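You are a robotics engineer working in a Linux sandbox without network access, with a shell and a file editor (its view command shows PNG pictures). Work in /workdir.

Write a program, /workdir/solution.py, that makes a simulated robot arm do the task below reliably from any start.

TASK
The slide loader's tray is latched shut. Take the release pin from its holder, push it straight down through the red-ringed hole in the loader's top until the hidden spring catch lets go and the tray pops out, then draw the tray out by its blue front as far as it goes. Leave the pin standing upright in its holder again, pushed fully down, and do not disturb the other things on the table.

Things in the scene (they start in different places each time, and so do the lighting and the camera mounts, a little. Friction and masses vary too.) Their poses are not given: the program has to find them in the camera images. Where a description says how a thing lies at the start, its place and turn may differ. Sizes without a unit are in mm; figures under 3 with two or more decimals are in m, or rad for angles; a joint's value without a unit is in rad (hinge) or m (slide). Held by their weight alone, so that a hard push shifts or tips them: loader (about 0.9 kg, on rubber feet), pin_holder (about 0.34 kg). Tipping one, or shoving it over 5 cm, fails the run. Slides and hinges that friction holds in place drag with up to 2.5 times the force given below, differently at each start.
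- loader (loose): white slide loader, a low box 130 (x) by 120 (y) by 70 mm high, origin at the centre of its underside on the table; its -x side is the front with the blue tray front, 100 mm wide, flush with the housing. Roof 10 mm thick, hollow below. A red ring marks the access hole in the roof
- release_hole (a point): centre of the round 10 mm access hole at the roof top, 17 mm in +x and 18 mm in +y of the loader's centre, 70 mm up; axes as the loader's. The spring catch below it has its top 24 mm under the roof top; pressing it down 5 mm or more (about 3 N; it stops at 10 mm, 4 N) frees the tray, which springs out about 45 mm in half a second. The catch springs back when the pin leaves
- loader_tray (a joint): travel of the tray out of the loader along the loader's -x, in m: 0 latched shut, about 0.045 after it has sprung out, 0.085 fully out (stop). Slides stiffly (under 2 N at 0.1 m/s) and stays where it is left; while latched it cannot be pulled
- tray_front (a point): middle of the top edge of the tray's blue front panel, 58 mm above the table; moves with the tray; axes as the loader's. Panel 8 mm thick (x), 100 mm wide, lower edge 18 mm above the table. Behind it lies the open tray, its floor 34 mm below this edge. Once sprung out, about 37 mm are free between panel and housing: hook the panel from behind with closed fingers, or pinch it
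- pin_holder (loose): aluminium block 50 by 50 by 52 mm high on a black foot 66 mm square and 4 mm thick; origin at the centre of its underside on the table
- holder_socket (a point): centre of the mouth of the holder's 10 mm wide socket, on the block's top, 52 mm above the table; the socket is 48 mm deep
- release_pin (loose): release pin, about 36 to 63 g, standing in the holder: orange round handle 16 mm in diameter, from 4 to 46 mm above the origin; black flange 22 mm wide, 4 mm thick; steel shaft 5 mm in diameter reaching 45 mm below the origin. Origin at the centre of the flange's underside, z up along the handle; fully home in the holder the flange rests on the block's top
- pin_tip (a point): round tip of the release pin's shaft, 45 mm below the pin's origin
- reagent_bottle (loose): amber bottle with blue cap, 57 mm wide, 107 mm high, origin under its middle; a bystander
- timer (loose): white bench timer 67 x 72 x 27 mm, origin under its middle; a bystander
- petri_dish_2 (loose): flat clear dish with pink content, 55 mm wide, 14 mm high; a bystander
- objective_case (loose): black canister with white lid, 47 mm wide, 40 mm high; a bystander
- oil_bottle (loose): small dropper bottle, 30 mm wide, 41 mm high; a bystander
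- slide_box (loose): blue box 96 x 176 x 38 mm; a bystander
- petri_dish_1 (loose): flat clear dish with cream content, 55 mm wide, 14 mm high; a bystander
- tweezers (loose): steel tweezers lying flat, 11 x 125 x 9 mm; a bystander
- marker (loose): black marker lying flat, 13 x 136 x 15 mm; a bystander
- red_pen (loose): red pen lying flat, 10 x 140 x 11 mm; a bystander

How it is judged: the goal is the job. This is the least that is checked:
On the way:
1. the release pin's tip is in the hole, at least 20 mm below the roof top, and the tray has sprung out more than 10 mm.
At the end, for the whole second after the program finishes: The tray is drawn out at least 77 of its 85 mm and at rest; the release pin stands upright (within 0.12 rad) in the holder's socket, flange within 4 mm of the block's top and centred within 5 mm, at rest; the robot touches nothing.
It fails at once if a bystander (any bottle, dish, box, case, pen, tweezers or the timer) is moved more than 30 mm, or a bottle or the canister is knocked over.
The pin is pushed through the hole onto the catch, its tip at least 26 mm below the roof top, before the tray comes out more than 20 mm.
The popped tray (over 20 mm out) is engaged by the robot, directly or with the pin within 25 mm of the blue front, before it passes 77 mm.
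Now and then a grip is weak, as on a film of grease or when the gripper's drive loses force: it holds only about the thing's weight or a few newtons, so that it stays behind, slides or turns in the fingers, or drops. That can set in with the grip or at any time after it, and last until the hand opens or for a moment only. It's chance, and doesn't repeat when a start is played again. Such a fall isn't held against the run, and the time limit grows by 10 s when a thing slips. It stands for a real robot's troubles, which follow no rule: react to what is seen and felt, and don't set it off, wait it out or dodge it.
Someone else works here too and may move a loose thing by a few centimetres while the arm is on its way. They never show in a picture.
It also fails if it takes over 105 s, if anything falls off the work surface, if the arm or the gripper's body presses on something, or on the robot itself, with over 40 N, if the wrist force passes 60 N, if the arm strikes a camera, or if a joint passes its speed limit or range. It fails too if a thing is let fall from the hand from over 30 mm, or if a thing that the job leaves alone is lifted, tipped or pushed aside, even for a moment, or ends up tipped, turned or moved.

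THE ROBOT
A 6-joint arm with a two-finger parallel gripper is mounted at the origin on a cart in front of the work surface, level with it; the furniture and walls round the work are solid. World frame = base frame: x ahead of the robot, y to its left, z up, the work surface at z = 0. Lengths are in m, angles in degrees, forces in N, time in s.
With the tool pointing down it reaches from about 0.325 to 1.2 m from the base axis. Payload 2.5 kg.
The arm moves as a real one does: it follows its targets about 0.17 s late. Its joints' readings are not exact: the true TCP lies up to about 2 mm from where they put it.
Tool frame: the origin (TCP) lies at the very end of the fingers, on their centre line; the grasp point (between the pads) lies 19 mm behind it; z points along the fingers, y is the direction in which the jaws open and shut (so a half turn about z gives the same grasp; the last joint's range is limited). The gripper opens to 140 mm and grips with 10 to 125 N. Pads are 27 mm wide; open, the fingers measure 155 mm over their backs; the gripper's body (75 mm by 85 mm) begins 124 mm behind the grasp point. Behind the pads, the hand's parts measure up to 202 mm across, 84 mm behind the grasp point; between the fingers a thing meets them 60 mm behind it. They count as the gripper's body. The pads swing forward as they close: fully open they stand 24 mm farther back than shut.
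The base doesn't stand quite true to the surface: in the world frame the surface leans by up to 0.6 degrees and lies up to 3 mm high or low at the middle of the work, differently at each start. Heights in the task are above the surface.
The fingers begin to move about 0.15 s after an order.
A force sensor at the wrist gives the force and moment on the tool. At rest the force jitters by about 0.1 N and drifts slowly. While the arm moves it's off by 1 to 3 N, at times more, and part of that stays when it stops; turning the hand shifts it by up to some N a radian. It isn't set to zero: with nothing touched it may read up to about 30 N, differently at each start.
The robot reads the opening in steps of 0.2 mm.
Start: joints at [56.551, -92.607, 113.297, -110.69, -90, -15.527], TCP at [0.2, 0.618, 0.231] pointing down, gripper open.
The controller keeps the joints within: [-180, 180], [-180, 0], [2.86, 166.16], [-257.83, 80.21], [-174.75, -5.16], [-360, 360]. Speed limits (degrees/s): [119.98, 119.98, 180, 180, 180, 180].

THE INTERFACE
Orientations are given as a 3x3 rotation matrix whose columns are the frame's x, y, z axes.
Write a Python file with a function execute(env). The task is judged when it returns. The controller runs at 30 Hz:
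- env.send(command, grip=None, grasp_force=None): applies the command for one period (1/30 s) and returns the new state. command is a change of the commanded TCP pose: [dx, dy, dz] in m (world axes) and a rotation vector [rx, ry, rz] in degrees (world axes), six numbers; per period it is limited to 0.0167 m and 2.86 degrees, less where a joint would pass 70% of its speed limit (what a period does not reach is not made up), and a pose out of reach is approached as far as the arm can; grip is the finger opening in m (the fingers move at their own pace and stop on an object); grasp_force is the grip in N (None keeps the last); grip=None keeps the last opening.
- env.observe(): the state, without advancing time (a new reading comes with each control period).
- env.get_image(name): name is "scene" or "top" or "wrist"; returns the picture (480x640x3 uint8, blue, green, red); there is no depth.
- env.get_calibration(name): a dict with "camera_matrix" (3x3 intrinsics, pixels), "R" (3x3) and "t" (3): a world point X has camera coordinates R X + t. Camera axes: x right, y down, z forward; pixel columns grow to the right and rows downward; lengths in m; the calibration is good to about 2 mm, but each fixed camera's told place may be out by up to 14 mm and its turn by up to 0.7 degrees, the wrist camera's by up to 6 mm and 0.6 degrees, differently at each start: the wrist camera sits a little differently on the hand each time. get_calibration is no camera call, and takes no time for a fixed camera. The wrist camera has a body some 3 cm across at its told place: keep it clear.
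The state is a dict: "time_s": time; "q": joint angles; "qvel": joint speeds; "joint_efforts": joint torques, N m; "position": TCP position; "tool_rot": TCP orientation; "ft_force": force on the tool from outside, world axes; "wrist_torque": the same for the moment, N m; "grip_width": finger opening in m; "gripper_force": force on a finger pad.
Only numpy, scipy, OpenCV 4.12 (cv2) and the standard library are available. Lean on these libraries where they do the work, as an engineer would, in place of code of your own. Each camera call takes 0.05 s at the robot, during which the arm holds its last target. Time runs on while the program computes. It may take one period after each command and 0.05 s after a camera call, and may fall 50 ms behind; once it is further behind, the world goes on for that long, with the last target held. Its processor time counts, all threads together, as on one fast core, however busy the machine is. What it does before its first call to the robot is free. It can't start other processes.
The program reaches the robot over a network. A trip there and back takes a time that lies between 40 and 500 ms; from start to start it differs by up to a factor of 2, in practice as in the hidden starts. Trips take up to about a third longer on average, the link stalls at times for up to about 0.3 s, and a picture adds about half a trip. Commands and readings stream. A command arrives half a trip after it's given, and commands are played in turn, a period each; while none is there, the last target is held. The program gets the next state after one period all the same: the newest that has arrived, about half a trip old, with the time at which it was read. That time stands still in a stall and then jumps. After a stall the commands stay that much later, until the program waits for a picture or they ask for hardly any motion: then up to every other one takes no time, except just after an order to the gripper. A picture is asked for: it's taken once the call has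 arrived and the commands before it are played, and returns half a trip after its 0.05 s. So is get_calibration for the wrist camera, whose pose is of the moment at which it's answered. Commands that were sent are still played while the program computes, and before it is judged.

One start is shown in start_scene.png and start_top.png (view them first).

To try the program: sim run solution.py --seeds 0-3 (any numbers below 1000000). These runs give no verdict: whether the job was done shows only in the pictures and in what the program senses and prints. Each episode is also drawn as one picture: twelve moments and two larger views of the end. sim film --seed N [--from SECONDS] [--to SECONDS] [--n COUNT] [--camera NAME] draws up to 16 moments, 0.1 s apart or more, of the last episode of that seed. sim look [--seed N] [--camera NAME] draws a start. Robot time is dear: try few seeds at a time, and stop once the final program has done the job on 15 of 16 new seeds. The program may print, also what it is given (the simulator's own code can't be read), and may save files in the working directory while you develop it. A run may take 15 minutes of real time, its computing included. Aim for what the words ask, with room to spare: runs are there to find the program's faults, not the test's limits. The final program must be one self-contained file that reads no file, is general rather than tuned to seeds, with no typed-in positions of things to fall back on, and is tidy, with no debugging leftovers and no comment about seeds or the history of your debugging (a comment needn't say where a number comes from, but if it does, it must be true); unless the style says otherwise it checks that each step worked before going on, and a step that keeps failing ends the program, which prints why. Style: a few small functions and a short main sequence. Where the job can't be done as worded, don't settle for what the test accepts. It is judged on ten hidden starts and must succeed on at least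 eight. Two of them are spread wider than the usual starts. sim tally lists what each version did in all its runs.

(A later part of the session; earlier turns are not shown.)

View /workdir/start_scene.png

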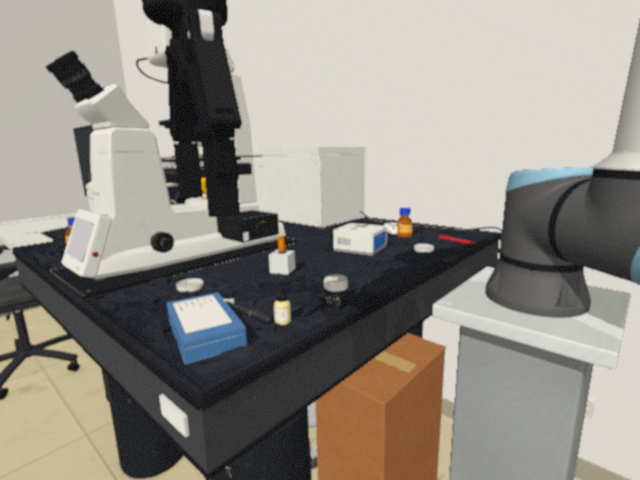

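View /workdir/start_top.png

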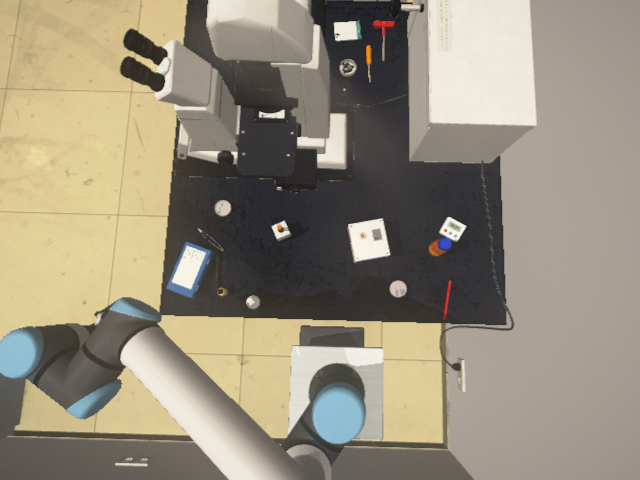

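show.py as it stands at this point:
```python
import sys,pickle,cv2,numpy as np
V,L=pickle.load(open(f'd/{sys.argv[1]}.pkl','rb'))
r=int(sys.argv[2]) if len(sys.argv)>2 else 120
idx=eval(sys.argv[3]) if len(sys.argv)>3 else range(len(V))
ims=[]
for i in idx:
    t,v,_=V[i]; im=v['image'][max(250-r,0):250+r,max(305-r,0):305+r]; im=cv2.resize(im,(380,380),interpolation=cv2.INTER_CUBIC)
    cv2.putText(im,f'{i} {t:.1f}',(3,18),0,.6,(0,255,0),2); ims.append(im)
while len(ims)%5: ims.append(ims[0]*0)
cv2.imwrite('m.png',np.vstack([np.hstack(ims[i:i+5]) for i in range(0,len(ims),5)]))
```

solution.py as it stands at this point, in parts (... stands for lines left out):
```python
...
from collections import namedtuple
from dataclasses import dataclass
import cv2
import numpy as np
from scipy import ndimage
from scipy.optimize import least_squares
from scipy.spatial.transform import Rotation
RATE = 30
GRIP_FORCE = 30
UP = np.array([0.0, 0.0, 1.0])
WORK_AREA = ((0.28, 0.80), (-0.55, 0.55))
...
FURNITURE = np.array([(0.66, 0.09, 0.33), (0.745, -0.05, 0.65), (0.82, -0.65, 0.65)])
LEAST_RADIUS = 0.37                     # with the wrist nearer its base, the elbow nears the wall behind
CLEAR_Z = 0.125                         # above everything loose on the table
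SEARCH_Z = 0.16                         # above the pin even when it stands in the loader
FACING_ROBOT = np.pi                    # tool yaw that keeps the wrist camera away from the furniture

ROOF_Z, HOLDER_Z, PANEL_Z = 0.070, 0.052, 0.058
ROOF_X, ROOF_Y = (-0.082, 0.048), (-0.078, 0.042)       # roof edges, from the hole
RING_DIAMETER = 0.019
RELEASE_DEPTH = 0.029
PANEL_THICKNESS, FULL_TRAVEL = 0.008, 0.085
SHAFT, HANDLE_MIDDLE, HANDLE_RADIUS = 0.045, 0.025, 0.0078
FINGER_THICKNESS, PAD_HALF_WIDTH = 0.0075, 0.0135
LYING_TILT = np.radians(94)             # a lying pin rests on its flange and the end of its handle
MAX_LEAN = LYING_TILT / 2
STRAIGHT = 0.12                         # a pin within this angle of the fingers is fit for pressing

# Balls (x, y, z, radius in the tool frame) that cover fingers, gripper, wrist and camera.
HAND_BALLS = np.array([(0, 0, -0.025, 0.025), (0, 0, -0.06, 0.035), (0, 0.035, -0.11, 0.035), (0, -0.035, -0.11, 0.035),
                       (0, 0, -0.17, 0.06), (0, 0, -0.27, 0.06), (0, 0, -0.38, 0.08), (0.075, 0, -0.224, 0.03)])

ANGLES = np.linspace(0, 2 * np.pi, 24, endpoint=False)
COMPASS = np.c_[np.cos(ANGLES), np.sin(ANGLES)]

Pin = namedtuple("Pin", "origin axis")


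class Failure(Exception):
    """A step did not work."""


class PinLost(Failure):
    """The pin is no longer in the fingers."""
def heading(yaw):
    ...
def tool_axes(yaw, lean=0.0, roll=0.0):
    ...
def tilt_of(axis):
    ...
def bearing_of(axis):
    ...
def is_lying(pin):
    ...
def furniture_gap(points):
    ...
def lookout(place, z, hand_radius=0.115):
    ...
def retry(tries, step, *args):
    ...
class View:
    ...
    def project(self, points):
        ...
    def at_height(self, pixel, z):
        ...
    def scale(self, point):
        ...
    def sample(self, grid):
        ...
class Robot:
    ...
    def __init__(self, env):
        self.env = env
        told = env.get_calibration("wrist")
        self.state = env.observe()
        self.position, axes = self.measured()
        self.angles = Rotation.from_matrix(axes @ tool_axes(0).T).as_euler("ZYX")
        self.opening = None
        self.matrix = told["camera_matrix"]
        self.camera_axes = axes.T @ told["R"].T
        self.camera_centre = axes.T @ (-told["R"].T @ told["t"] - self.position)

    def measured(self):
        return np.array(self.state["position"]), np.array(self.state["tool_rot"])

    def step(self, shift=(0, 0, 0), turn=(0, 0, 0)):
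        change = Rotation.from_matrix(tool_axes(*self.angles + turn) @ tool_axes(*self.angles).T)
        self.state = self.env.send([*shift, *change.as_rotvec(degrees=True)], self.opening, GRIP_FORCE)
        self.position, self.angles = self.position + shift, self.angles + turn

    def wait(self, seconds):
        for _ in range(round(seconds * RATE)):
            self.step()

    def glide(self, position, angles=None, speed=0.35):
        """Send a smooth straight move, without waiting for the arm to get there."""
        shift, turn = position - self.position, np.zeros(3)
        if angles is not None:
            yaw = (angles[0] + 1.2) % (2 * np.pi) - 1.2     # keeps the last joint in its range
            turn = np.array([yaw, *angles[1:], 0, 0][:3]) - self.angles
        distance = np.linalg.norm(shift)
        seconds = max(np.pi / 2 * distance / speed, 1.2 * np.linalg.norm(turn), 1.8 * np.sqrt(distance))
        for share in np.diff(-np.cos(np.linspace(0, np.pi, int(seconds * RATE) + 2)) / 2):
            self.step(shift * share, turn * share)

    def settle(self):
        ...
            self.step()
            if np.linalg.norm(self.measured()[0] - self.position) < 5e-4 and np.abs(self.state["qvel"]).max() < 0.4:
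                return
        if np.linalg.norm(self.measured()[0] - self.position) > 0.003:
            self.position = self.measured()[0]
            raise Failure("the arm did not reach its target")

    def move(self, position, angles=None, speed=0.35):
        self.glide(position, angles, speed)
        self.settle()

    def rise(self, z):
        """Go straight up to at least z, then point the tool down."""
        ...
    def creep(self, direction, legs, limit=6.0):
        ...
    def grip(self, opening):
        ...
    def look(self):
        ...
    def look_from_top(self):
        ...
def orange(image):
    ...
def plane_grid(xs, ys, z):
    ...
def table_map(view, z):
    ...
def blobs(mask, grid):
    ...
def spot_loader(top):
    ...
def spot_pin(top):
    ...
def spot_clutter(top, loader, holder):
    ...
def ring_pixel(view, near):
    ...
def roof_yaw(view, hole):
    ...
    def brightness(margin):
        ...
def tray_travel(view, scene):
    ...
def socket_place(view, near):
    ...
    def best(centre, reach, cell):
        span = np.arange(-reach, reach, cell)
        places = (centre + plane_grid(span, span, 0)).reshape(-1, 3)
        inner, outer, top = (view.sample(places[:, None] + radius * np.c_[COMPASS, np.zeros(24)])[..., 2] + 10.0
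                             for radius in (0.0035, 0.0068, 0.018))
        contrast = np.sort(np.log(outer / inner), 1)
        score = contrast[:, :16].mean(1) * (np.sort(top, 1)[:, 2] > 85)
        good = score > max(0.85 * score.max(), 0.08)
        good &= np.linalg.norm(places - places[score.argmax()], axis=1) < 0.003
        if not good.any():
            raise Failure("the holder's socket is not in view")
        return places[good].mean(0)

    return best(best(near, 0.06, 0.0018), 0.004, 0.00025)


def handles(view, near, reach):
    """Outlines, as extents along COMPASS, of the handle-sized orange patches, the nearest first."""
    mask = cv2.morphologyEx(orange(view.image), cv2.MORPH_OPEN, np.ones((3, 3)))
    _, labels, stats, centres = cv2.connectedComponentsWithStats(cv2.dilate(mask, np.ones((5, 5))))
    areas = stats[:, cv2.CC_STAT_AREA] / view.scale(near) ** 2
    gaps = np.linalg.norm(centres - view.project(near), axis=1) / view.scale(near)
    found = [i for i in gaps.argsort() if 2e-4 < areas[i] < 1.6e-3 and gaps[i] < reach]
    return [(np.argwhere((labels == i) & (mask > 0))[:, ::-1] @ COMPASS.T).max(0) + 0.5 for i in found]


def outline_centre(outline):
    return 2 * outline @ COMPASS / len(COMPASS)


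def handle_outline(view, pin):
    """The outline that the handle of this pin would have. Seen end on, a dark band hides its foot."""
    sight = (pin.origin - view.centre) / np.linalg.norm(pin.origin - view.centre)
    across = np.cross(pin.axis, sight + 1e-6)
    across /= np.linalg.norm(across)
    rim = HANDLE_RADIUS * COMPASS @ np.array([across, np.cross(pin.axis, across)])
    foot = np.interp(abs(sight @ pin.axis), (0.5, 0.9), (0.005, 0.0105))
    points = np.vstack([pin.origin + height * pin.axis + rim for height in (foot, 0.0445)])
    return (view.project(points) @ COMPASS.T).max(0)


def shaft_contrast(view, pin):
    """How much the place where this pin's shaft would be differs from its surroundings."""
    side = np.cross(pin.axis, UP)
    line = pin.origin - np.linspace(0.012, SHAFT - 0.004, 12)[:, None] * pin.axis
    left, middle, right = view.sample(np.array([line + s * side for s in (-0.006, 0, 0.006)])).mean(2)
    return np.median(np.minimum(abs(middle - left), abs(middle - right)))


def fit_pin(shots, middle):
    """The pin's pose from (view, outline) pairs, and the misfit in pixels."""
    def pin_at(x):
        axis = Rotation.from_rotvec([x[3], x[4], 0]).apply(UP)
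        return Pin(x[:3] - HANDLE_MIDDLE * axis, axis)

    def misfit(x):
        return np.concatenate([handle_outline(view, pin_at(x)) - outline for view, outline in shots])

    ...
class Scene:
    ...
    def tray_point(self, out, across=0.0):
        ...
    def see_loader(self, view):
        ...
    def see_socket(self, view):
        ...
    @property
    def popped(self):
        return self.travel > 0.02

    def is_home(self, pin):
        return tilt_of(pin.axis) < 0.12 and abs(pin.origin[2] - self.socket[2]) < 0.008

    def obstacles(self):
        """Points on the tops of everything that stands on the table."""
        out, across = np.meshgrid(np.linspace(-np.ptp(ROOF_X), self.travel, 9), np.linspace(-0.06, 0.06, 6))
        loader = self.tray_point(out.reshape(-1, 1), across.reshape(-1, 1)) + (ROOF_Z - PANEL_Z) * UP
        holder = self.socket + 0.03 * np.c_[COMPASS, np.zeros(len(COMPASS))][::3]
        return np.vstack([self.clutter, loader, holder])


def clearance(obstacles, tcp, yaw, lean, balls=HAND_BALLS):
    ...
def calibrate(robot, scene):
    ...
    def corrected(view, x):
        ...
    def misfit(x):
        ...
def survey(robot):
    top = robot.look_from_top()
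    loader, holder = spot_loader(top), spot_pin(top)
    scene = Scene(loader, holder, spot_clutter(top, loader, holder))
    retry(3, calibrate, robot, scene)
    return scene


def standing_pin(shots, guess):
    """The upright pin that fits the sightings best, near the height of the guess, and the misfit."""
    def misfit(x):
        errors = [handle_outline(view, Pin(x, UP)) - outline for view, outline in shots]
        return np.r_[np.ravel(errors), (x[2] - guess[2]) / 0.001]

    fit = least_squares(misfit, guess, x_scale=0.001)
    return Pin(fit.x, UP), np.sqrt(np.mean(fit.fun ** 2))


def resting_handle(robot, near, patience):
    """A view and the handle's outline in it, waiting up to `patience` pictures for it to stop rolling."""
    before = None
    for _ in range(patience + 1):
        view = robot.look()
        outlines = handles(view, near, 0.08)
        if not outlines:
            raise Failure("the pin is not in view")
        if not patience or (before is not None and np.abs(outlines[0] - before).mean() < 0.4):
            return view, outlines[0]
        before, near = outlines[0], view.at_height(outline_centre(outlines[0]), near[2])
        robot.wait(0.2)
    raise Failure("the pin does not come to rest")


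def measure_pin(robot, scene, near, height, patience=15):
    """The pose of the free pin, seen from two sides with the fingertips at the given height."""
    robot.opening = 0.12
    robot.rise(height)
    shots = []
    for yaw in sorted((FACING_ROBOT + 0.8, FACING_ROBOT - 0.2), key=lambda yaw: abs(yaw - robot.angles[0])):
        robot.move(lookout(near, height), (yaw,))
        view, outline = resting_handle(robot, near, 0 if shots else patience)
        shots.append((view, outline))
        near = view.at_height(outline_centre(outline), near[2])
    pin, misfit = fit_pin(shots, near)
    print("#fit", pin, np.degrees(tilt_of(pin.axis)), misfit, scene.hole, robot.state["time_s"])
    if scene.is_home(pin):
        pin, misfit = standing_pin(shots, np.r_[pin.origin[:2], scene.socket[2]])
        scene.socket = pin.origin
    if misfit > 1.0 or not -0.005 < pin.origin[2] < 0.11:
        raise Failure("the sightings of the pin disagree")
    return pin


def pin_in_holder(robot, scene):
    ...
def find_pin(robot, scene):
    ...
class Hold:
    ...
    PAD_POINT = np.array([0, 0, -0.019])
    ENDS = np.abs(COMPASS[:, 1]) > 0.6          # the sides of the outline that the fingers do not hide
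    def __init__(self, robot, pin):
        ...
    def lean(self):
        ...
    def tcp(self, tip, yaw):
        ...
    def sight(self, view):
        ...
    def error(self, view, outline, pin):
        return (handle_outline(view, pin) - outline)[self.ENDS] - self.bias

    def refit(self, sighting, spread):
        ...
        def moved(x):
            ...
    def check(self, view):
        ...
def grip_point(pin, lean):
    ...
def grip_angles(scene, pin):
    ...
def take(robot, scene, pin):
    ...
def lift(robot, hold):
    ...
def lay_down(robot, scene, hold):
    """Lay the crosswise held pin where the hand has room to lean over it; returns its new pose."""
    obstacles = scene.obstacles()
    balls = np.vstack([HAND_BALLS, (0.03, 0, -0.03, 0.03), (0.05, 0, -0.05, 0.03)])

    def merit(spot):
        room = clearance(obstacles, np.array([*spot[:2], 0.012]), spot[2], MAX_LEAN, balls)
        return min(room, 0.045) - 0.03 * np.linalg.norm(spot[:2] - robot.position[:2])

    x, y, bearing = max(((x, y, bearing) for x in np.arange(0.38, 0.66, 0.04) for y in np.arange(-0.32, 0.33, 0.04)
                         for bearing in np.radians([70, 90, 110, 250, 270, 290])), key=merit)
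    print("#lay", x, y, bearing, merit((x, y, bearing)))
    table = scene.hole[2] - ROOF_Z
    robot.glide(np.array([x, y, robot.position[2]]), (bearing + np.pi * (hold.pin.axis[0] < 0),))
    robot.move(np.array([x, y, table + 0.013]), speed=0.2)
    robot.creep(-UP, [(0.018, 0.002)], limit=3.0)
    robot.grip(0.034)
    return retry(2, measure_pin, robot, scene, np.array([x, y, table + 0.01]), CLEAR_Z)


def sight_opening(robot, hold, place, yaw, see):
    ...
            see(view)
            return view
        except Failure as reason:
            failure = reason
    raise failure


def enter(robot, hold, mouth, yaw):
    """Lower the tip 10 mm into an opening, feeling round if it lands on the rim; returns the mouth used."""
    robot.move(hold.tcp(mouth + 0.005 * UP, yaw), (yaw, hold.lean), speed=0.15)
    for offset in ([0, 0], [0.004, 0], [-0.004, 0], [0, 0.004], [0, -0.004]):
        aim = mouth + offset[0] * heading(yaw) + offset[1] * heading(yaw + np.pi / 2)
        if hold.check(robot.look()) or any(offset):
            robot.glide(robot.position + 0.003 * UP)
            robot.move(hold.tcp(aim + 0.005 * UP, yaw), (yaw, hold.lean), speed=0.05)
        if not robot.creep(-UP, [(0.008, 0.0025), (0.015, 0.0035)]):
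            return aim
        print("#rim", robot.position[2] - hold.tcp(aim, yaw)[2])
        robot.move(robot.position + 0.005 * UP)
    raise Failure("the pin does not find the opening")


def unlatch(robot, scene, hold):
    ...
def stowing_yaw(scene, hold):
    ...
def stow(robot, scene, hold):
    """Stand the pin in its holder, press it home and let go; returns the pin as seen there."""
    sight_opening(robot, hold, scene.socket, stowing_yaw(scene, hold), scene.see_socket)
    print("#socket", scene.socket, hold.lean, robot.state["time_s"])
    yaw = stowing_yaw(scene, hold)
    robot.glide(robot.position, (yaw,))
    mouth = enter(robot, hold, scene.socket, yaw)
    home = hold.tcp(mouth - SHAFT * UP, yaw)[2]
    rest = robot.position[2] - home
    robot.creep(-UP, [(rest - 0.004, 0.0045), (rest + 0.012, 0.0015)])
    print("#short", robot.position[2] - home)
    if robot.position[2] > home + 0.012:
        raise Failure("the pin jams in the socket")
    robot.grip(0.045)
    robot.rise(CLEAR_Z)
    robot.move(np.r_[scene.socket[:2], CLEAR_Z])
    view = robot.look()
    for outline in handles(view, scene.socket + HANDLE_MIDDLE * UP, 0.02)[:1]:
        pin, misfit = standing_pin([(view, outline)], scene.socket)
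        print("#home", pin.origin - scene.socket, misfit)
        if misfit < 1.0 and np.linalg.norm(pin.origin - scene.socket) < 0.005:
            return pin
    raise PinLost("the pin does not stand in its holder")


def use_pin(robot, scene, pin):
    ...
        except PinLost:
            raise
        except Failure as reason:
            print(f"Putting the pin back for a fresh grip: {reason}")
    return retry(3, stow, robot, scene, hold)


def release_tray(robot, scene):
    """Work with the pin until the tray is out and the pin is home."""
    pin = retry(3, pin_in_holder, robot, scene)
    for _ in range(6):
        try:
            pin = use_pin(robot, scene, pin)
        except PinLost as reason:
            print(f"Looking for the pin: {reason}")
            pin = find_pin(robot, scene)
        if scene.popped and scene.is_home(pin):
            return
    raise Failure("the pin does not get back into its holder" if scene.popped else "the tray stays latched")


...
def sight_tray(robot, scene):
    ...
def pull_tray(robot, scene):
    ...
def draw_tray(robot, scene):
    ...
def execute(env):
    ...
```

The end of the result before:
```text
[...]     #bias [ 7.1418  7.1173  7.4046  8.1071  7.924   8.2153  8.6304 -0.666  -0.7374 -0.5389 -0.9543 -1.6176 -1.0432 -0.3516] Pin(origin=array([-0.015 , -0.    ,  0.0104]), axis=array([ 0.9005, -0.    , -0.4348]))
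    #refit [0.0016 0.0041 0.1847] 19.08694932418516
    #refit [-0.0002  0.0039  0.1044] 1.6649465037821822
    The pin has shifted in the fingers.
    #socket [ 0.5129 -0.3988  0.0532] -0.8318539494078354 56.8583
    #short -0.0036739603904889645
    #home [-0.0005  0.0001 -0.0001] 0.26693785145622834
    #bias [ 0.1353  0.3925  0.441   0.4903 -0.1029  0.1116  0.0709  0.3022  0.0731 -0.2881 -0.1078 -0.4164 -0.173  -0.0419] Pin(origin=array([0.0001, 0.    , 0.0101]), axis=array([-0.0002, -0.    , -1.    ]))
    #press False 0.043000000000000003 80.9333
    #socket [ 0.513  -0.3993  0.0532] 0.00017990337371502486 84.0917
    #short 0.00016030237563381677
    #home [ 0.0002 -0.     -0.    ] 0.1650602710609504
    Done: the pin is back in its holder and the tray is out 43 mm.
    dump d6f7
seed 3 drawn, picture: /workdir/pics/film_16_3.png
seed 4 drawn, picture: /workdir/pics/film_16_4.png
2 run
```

```bash
cd /workdir; python3 show.py 4d75 110 'range(8,23)'; mv m.png m1.png; python3 show.py d6f7 110 'range(8,28)'
```

View /workdir/m1.png

View /workdir/m.png

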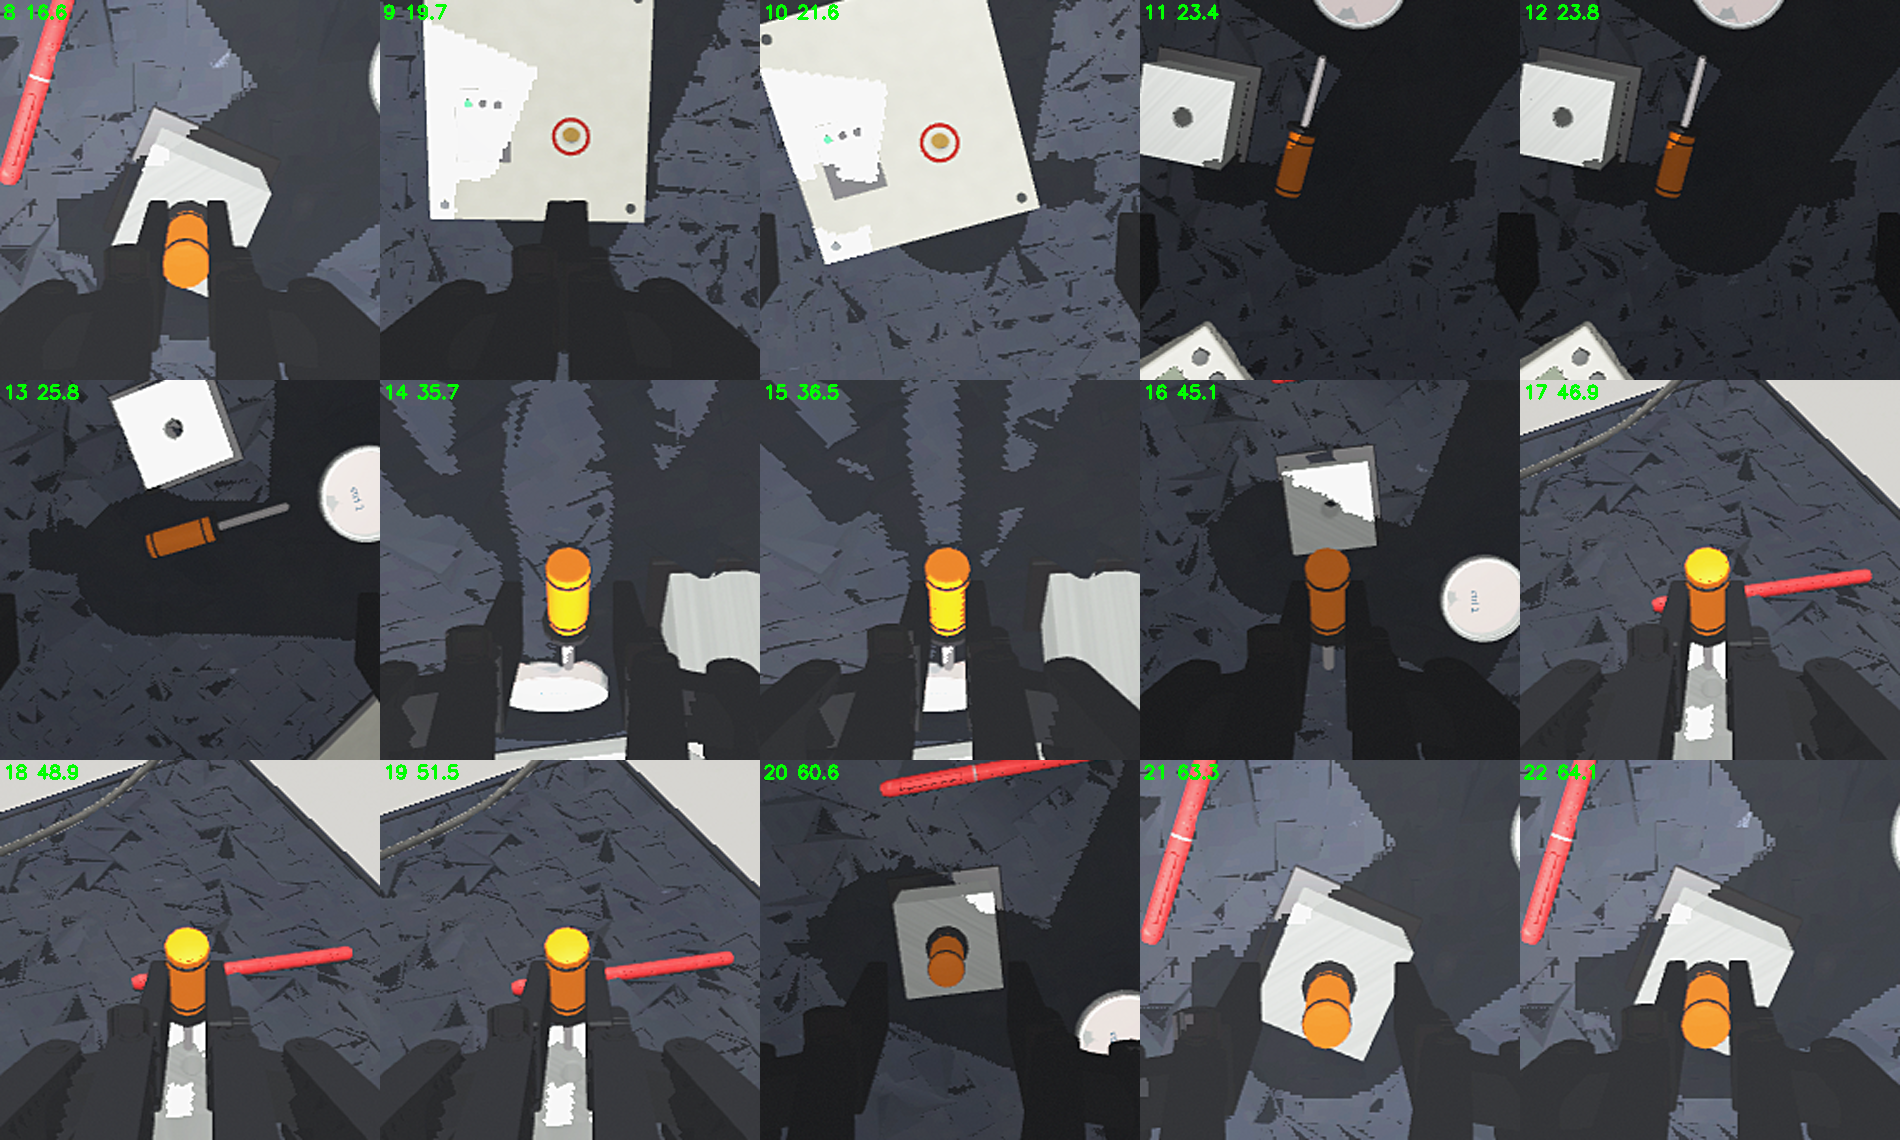

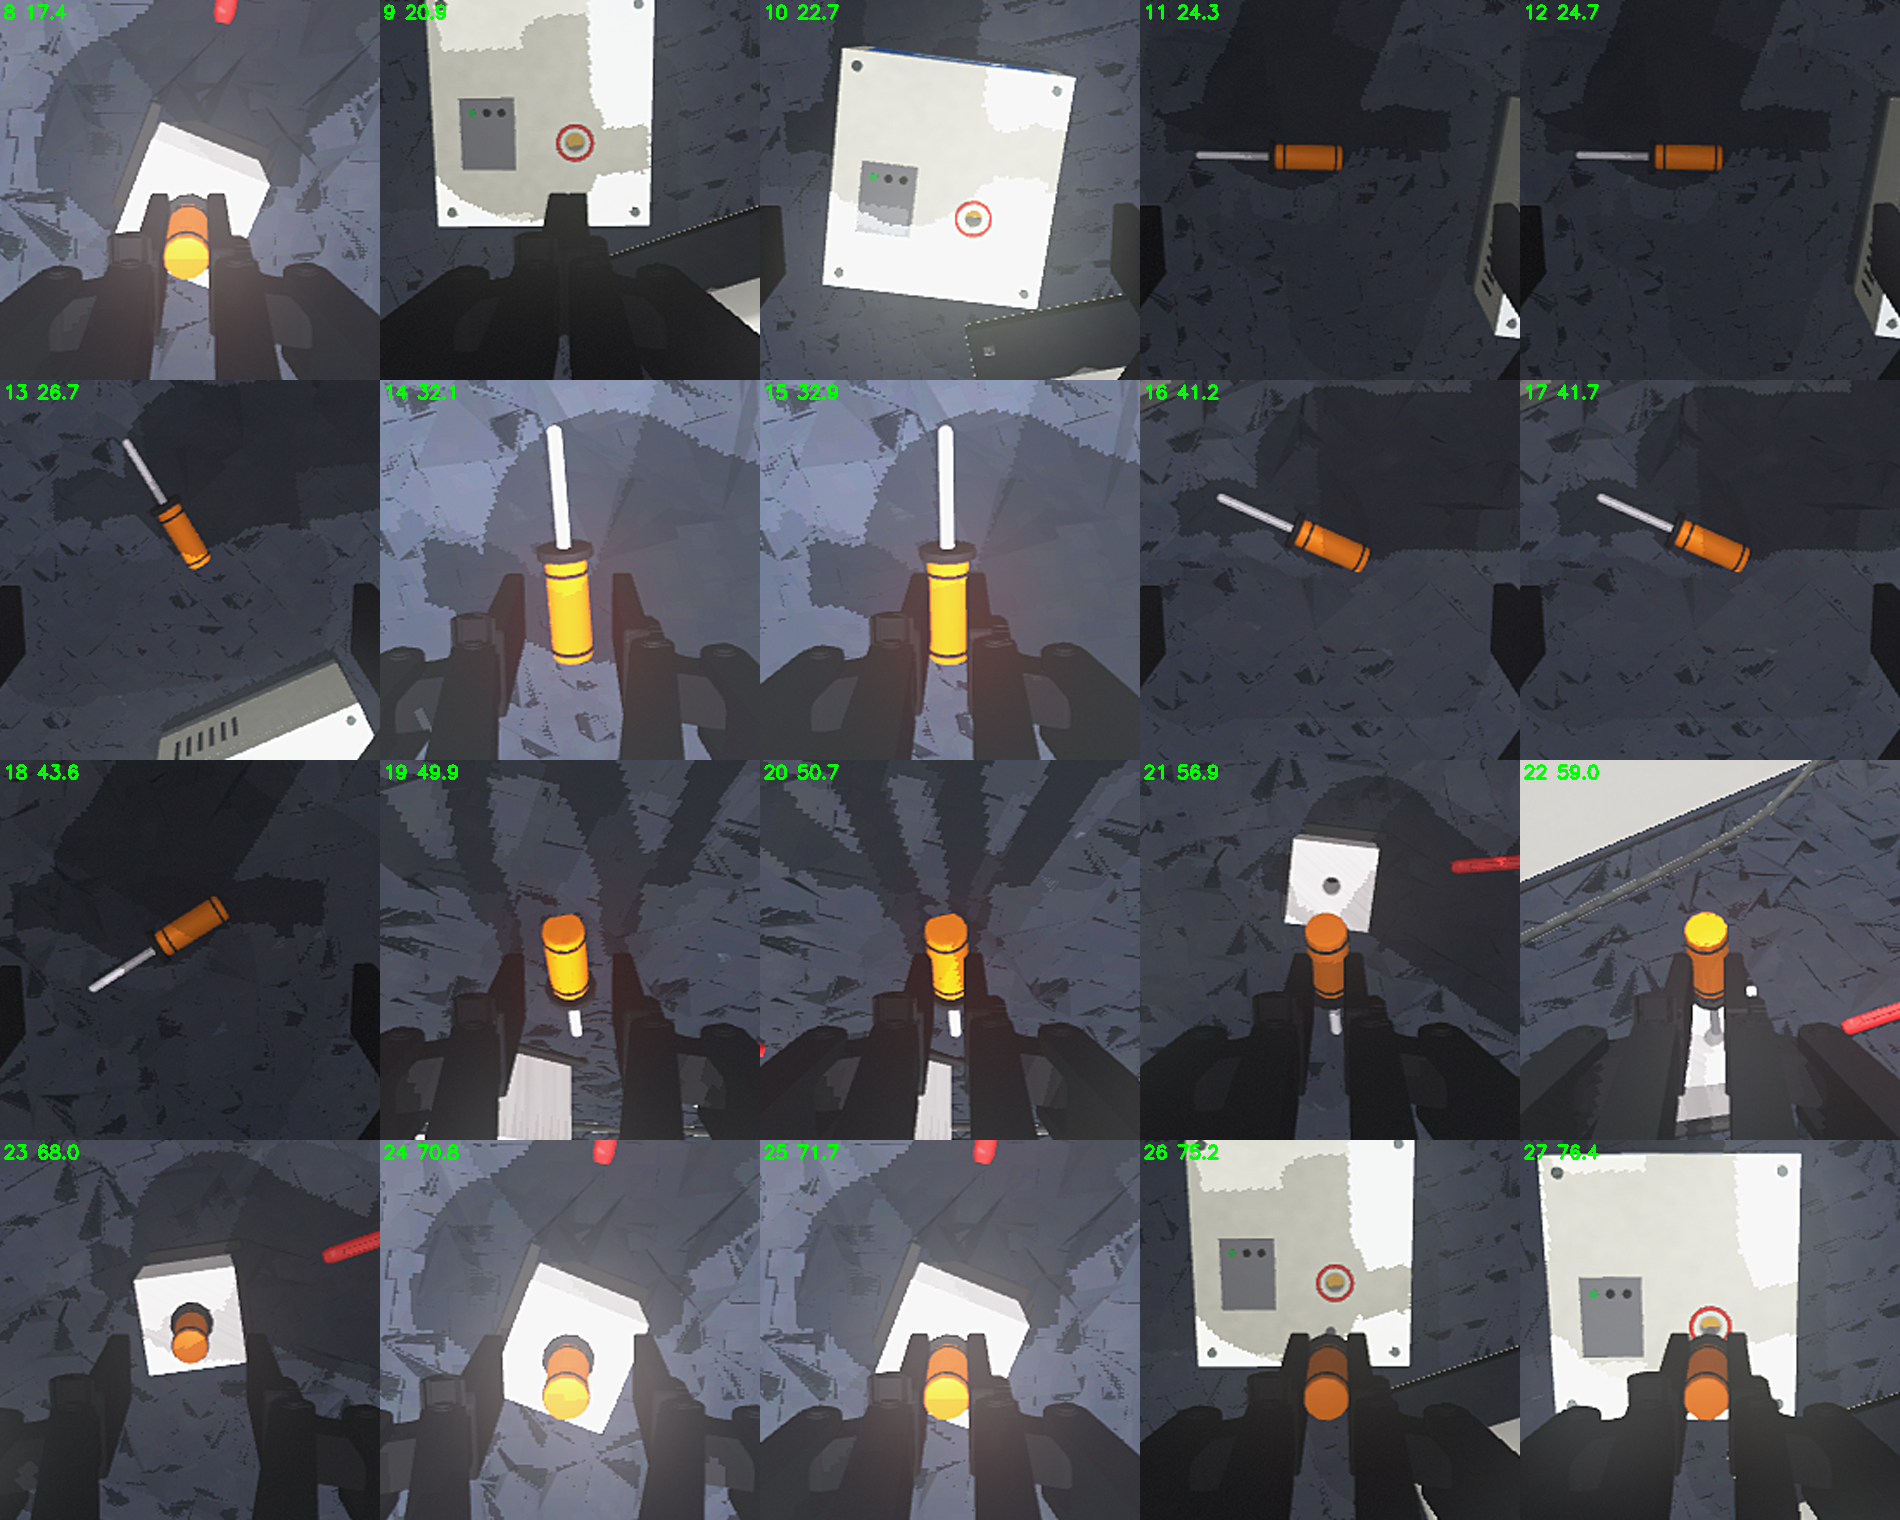

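```bash
cd /workdir; python3 - <<'E'
s=open('solution.py').read()
def rep(a,b):
    global s
    assert s.count(a)==1,a
    s=s.replace(a,b)
def between(a,b,new):
    global s
    i=s.index(a);j=s.index(b,i);s=s[:i]+new+s[j:]
between("        seconds = max(np.pi / 2","    def rise(",'''        angle = np.linalg.norm(turn)
        cruise = max(distance / speed, angle / 1.35, (angle + distance / LEAST_RADIUS) / 1.9, 0.9 * np.sqrt(distance))
        if cruise < 0.005:
            return
        pace = np.convolve(np.ones(int(cruise * RATE) + 1), np.hanning(min(int(cruise * RATE), 11) + 3)[1:-1])
        for share in pace / pace.sum():
            self.step(shift * share, turn * share)

    def settle(self):
        """Wait for the arm to stand at its target; if it does not, go on from where it is."""
        for _ in range(2 * RATE):
            self.step()
            position, angles = self.measured_pose()
            turned = np.abs(np.sin(angles - self.angles)).max() < 0.005
            if turned and np.linalg.norm(position - self.position) < 5e-4 and np.abs(self.state["qvel"]).max() < 0.4:
                return True
        self.position, self.angles = position, self.angles + np.arcsin(np.sin(angles - self.angles))
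        return False

    def move(self, position, angles=None, speed=0.3):
        for _ in range(2):
            self.glide(position, angles, speed)
            if self.settle():
                return
        raise Failure("the arm did not reach its target")

''')
rep("angles=None, speed=0.35","angles=None, speed=0.3")
rep('''        self.position, axes = self.measured()
        self.angles = Rotation.from_matrix(axes @ tool_axes(0).T).as_euler("ZYX")
''','''        self.position, self.angles = self.measured_pose()
        axes = tool_axes(*self.angles)
''')
rep('''    def step(self''','''    def measured_pose(self):
        position, axes = self.measured()
        return position, Rotation.from_matrix(axes @ tool_axes(0).T).as_euler("ZYX")

    def step(self''')
between("def handles(","def shaft_contrast",'''def handles(view, near, reach):
    """Outlines of the handle-sized orange patches, the nearest first."""
    def extents(mask):
        return (np.argwhere(mask)[:, ::-1] @ COMPASS.T).max(0) + 0.5

    whole = orange(view.image)
    body = cv2.morphologyEx(whole, cv2.MORPH_OPEN, np.ones((3, 3)))
    _, labels, stats, centres = cv2.connectedComponentsWithStats(cv2.dilate(body, np.ones((5, 5))))
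    areas = stats[:, cv2.CC_STAT_AREA] / view.scale(near) ** 2
    gaps = np.linalg.norm(centres - view.project(near), axis=1) / view.scale(near)
    patches = [(labels == i).astype(np.uint8) for i in gaps.argsort() if 2e-4 < areas[i] < 1.6e-3 and gaps[i] < reach]
    return [Outline(extents(cv2.dilate(patch, np.ones((9, 9))) & whole), extents(patch & body)) for patch in patches]


def outline_centre(outline):
    return 2 * outline.body @ COMPASS / len(COMPASS)


def outline_error(view, outline, pin):
    """By how many pixels this pin's handle would reach beyond the outline, along each of COMPASS.

    Seen end on, the thin band at the handle's foot is unreliable, so only its body is compared.
    """
    sight = (pin.origin - view.centre) / np.linalg.norm(pin.origin - view.centre)
    across = np.cross(pin.axis, sight + 1e-6)
    across /= np.linalg.norm(across)
    rim = HANDLE_RADIUS * COMPASS @ np.array([across, np.cross(pin.axis, across)])
    end_on = np.interp(abs(sight @ pin.axis), (0.88, 0.93), (0, 1))
    ends = (0.0045 + 0.006 * end_on, 0.0452 - 0.0007 * end_on)
    points = np.vstack([pin.origin + height * pin.axis + rim for height in ends])
    return (view.project(points) @ COMPASS.T).max(0) - (end_on * outline.body + (1 - end_on) * outline.whole)


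''')
rep('''Pin = namedtuple("Pin", "origin axis")
''','''Pin = namedtuple("Pin", "origin axis")
Outline = namedtuple("Outline", "whole body")       # extents along COMPASS, with and without thin bands
''')
rep("handle_outline(view, pin_at(x)) - outline for","outline_error(view, outline, pin_at(x)) for")
between("def standing_pin(","def resting_handle",'''def resting_pin(shots, guess, tilt, z):
    """The pin of the given tilt, its origin near height z, that fits the sightings best, and the misfit."""
    def pin_at(x):
        return Pin(x[:3], np.sin(tilt) * heading(x[3]) + np.cos(tilt) * UP)

    def misfit(x):
        return np.r_[np.ravel([outline_error(view, outline, pin_at(x)) for view, outline in shots]), (x[2] - z) / 0.001]

    fit = least_squares(misfit, np.r_[guess.origin[:2], z, bearing_of(guess.axis)], x_scale=[0.001] * 3 + [0.05])
    return pin_at(fit.x), np.sqrt(np.mean(fit.fun ** 2))


''')
rep("standing_pin(shots, np.r_[pin.origin[:2], scene.socket[2]])\n        scene.socket = pin.origin\n",'''resting_pin(shots, pin, 0.0, scene.socket[2])
        scene.socket = pin.origin
    elif abs(tilt_of(pin.axis) - LYING_TILT) < 0.25:
        z = pin.origin[2] + HANDLE_MIDDLE * (pin.axis[2] - np.cos(LYING_TILT))
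        on_table = scene.table_z(pin.origin) + FLANGE_RADIUS
        pin, misfit = resting_pin(shots, pin, LYING_TILT, on_table if abs(z - on_table) < 0.008 else z)
        print("#lying", pin, misfit, z, on_table)
''')
rep("standing_pin([(view, outline)], scene.socket)","resting_pin([(view, outline)], Pin(scene.socket, UP), 0.0, scene.socket[2])")
rep("np.abs(outlines[0] - before).mean()","np.abs(outlines[0].body - before.body).mean()")
rep("(handle_outline(view, pin) - outline)[self.ENDS]","outline_error(view, outline, pin)[self.ENDS]")
rep("SHAFT, HANDLE_MIDDLE, HANDLE_RADIUS = 0.045, 0.025, 0.0078","SHAFT, HANDLE_MIDDLE, HANDLE_RADIUS, FLANGE_RADIUS = 0.045, 0.025, 0.0078, 0.011")
rep('''    def obstacles(self):''','''    def table_z(self, place):
        """The table's height, between what was found under the loader and under the holder."""
        distances = [np.linalg.norm((place - known)[:2]) for known in (self.socket, self.hole)]
        return np.average([self.hole[2] - ROOF_Z, self.socket[2] - HOLDER_Z], weights=distances)

    def obstacles(self):''')
rep("table = scene.hole[2] - ROOF_Z","table = scene.table_z(np.array([x, y, 0]))")
rep("RELEASE_DEPTH = 0.029","CATCH_DEPTH = 0.034                     # from the roof's top to the catch pressed to its stop")
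rep("STRAIGHT = 0.12                         # a pin within this angle of the fingers is fit for pressing\n","")
between("def enter(","def release_tray",'''def inserting_yaw(scene, hold, mouth, usual):
    """The usual yaw, or the one that leaves the hand most room if it must lean to stand the pin up."""
    if abs(hold.lean) < 0.12:
        return usual
    obstacles, tip = scene.obstacles(), mouth - SHAFT * UP
    return max(ANGLES, key=lambda yaw: 0.004 * np.cos(yaw - usual)
               + min(clearance(obstacles, hold.tcp(tip, yaw), yaw, hold.lean, HAND_BALLS[2:]), 0.03))


def enter(robot, hold, mouth, yaw):
    """Lower the tip 10 mm into an opening, feeling round if it lands on the rim."""
    robot.glide(robot.position, (yaw,))
    robot.move(hold.tcp(mouth + 0.005 * UP, yaw), (yaw, hold.lean), speed=0.15)
    for ahead, aside in ((0, 0), (0.004, 0), (-0.004, 0), (0, 0.004), (0, -0.004), (0.008, 0), (-0.008, 0)):
        if hold.check(robot.look()) or ahead or aside:
            aim = mouth + ahead * heading(yaw) + aside * heading(yaw + np.pi / 2)
            robot.glide(robot.position + 0.003 * UP)
            robot.move(hold.tcp(aim + 0.005 * UP, yaw), (yaw, hold.lean), speed=0.05)
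        if not robot.creep(-UP, [(0.008, 0.0025), (0.015, 0.0035)]):
            return
        print("#rim", robot.position[2] - hold.tcp(mouth, yaw)[2])
        robot.move(robot.position + 0.005 * UP)
    raise Failure("the pin does not find the opening")


def insert(robot, scene, hold, mouth, depth, usual_yaw):
    """Push the pin straight down into an opening until it meets its stop, expected at the given depth."""
    yaw = inserting_yaw(scene, hold, mouth, usual_yaw)
    enter(robot, hold, mouth, yaw)
    bottom = hold.tcp(mouth - depth * UP, yaw)[2]
    rest = robot.position[2] - bottom
    stopped = robot.creep(-UP, [(rest - 0.004, 0.0045), (rest + 0.003, 0.0017), (rest + 0.025, 0.0025)], limit=8.0)
    print("#short", stopped, robot.position[2] - bottom, hold.lean, robot.state["time_s"])
    if robot.position[2] > bottom + 0.01:
        raise Failure("the pin jams on its way in")


def unlatch(robot, scene, hold):
    """Press the catch to its stop, take the pin out again and see whether the tray has come out."""
    def sight_loader():
        view = sight_opening(robot, hold, scene.hole, scene.yaw + np.pi, scene.see_loader)
        scene.travel = tray_travel(view, scene)
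        print("#travel", scene.travel, robot.state["time_s"])

    sight_loader()
    if not scene.popped:
        insert(robot, scene, hold, scene.hole, CATCH_DEPTH, scene.yaw + np.pi)
        robot.wait(0.3)
        sight_loader()
    if not scene.popped:
        raise Failure("the tray did not spring out")


def stow(robot, scene, hold):
    """Stand the pin in its holder, press it home and let go; returns the pin as seen there."""
    sight_opening(robot, hold, scene.socket, inserting_yaw(scene, hold, scene.socket, FACING_ROBOT), scene.see_socket)
    print("#socket", scene.socket, robot.state["time_s"])
    insert(robot, scene, hold, scene.socket, SHAFT, FACING_ROBOT)
    robot.grip(0.045)
    robot.rise(CLEAR_Z)
    robot.move(np.r_[scene.socket[:2], robot.position[2]])
    view = robot.look()
    for outline in handles(view, scene.socket + HANDLE_MIDDLE * UP, 0.02)[:1]:
        pin, misfit = resting_pin([(view, outline)], Pin(scene.socket, UP), 0.0, scene.socket[2])
        print("#home", pin.origin - scene.socket, misfit)
        if misfit < 1.0 and np.linalg.norm(pin.origin - scene.socket) < 0.005:
            return pin
    raise PinLost("the pin does not stand in its holder")


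def use_pin(robot, scene, pin):
    """Take the pin, do with it what this grip allows, and put it down; returns its new pose."""
    hold = take(robot, scene, pin)
    if abs(hold.lean) > MAX_LEAN + 0.35:
        return lay_down(robot, scene, hold)
    if not scene.popped:
        try:
            unlatch(robot, scene, hold)
        except PinLost:
            raise
        except Failure as reason:
            print(f"Putting the pin back for a fresh grip: {reason}")
    return retry(3, stow, robot, scene, hold)


''')
rep("        score = contrast[:, :16].mean(1) * (np.sort(top, 1)[:, 2] > 85)\n","        score = contrast[:, :16].mean(1) * (np.sort(top, 1)[:, 2] > 85)\n        print('#score', score.max(), np.sort(top, 1)[score.argmax(), 2])\n")
open('solution.py','w').write(s)
E
cat > t5.py <<'E'
import pickle,cv2,numpy as np,time
from solution import *
np.set_printoptions(precision=4,suppress=True,linewidth=200)
for f,idx,near,tz in (('4d75',(12,13),(.48,-.255,.01),-.0037),('d6f7',(12,13),(.56,-.2,.01),.0014),('d6f7',(17,18),(.5,-.24,.01),.0013)):
    V,L=pickle.load(open(f'd/{f}.pkl','rb'));vs=[View(**v) for t,v,m in V];near=np.array(near)
    sh=[(vs[i],handles(vs[i],near,.08)[0]) for i in idx]
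    p,m=fit_pin(sh,near);print(p,np.degrees(tilt_of(p.axis)),m,p.origin[2]+.025*(p.axis[2]+.07)-tz);p,m=resting_pin(sh,p,LYING_TILT,tz+.011);print(p,m,p.origin[2]-tz)
    print(outline_error(*sh[0],p).round(1))
    if idx==(12,13): print('close',outline_error(vs[14],handles(vs[14],p.origin+.025*p.axis,.02)[0],p).round(1))
    else: print('close',outline_error(vs[19],handles(vs[19],p.origin+.025*p.axis,.02)[0],p).round(1))
E
python3 t5.py
```

```text
Pin(origin=array([ 0.46  , -0.2465,  0.0127]), axis=array([ 0.8864, -0.4343, -0.1605])) 99.23330075878133 0.4535352632038419 0.014155223227742994
Pin(origin=array([ 0.4602, -0.2462,  0.008 ]), axis=array([ 0.893 , -0.4446, -0.0698])) 0.5123630721534702 0.011709512104173238
[-0.  -0.9 -0.3  0.3  0.4  0.2  0.1  0.2  0.3  0.2 -0.1 -0.2 -0.3 -0.5 -0.1  0.3  0.4  0.5  0.7  1.4  1.2  0.8  0.5  0.2]
close [-1.8 -0.2 -0.4  0.1  0.6  0.9  1.3  0.9  0.9  0.7  0.  -0.1  1.3  1.   0.4 -0.1 -0.5 -0.9 -0.9 -1.4 -1.6 -1.5 -2.1 -2. ]
Pin(origin=array([ 0.5549, -0.2175,  0.0253]), axis=array([ 0.2712,  0.8899, -0.3668])) 111.5167590426609 0.3330078188032491 0.016509345979258266
Pin(origin=array([ 0.5566, -0.2193,  0.013 ]), axis=array([ 0.2395,  0.9684, -0.0698])) 0.580975637158423 0.011621862036669843
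[ 0.4  0.1  0.2  0.4  0.6  0.2 -0.4 -0.   0.1  0.1 -0.2 -0.6 -0.9 -0.9 -0.6 -0.2  0.1  0.4  0.7  0.1  0.5  0.8  0.6  0.4]
close [-2.1 -0.9  0.2  0.6  1.1  2.   2.6  3.   3.2  3.   2.7  2.3  2.4  2.4  2.3  2.2  2.1  2.5  2.5  0.8 -0.1 -0.6 -1.4 -1.9]
Pin(origin=array([ 0.5072, -0.2622,  0.0229]), axis=array([-0.2788,  0.8959, -0.3458])) 110.23029794919691 0.32327253465223454 0.014750530430002462
Pin(origin=array([ 0.5096, -0.2629,  0.0128]), axis=array([-0.3504,  0.934 , -0.0698])) 0.46729855137397514 0.011462248844207299
[-0.1 -0.7 -0.8 -0.2  0.   0.3  0.6  0.1 -0.1  0.7  0.6  0.5  0.4  0.3  0.1  0.5  0.5  0.5  0.4 -0.   0.1  0.5  0.3  0.1]
close [ 1.8  1.6  1.6  1.7  1.2  0.5  0.3 -0.6 -0.9 -1.6 -2.2 -2.2 -1.4 -1.7 -1.4 -0.3  0.1  1.4  1.6  1.3  1.5  1.5  2.   1.7]
```

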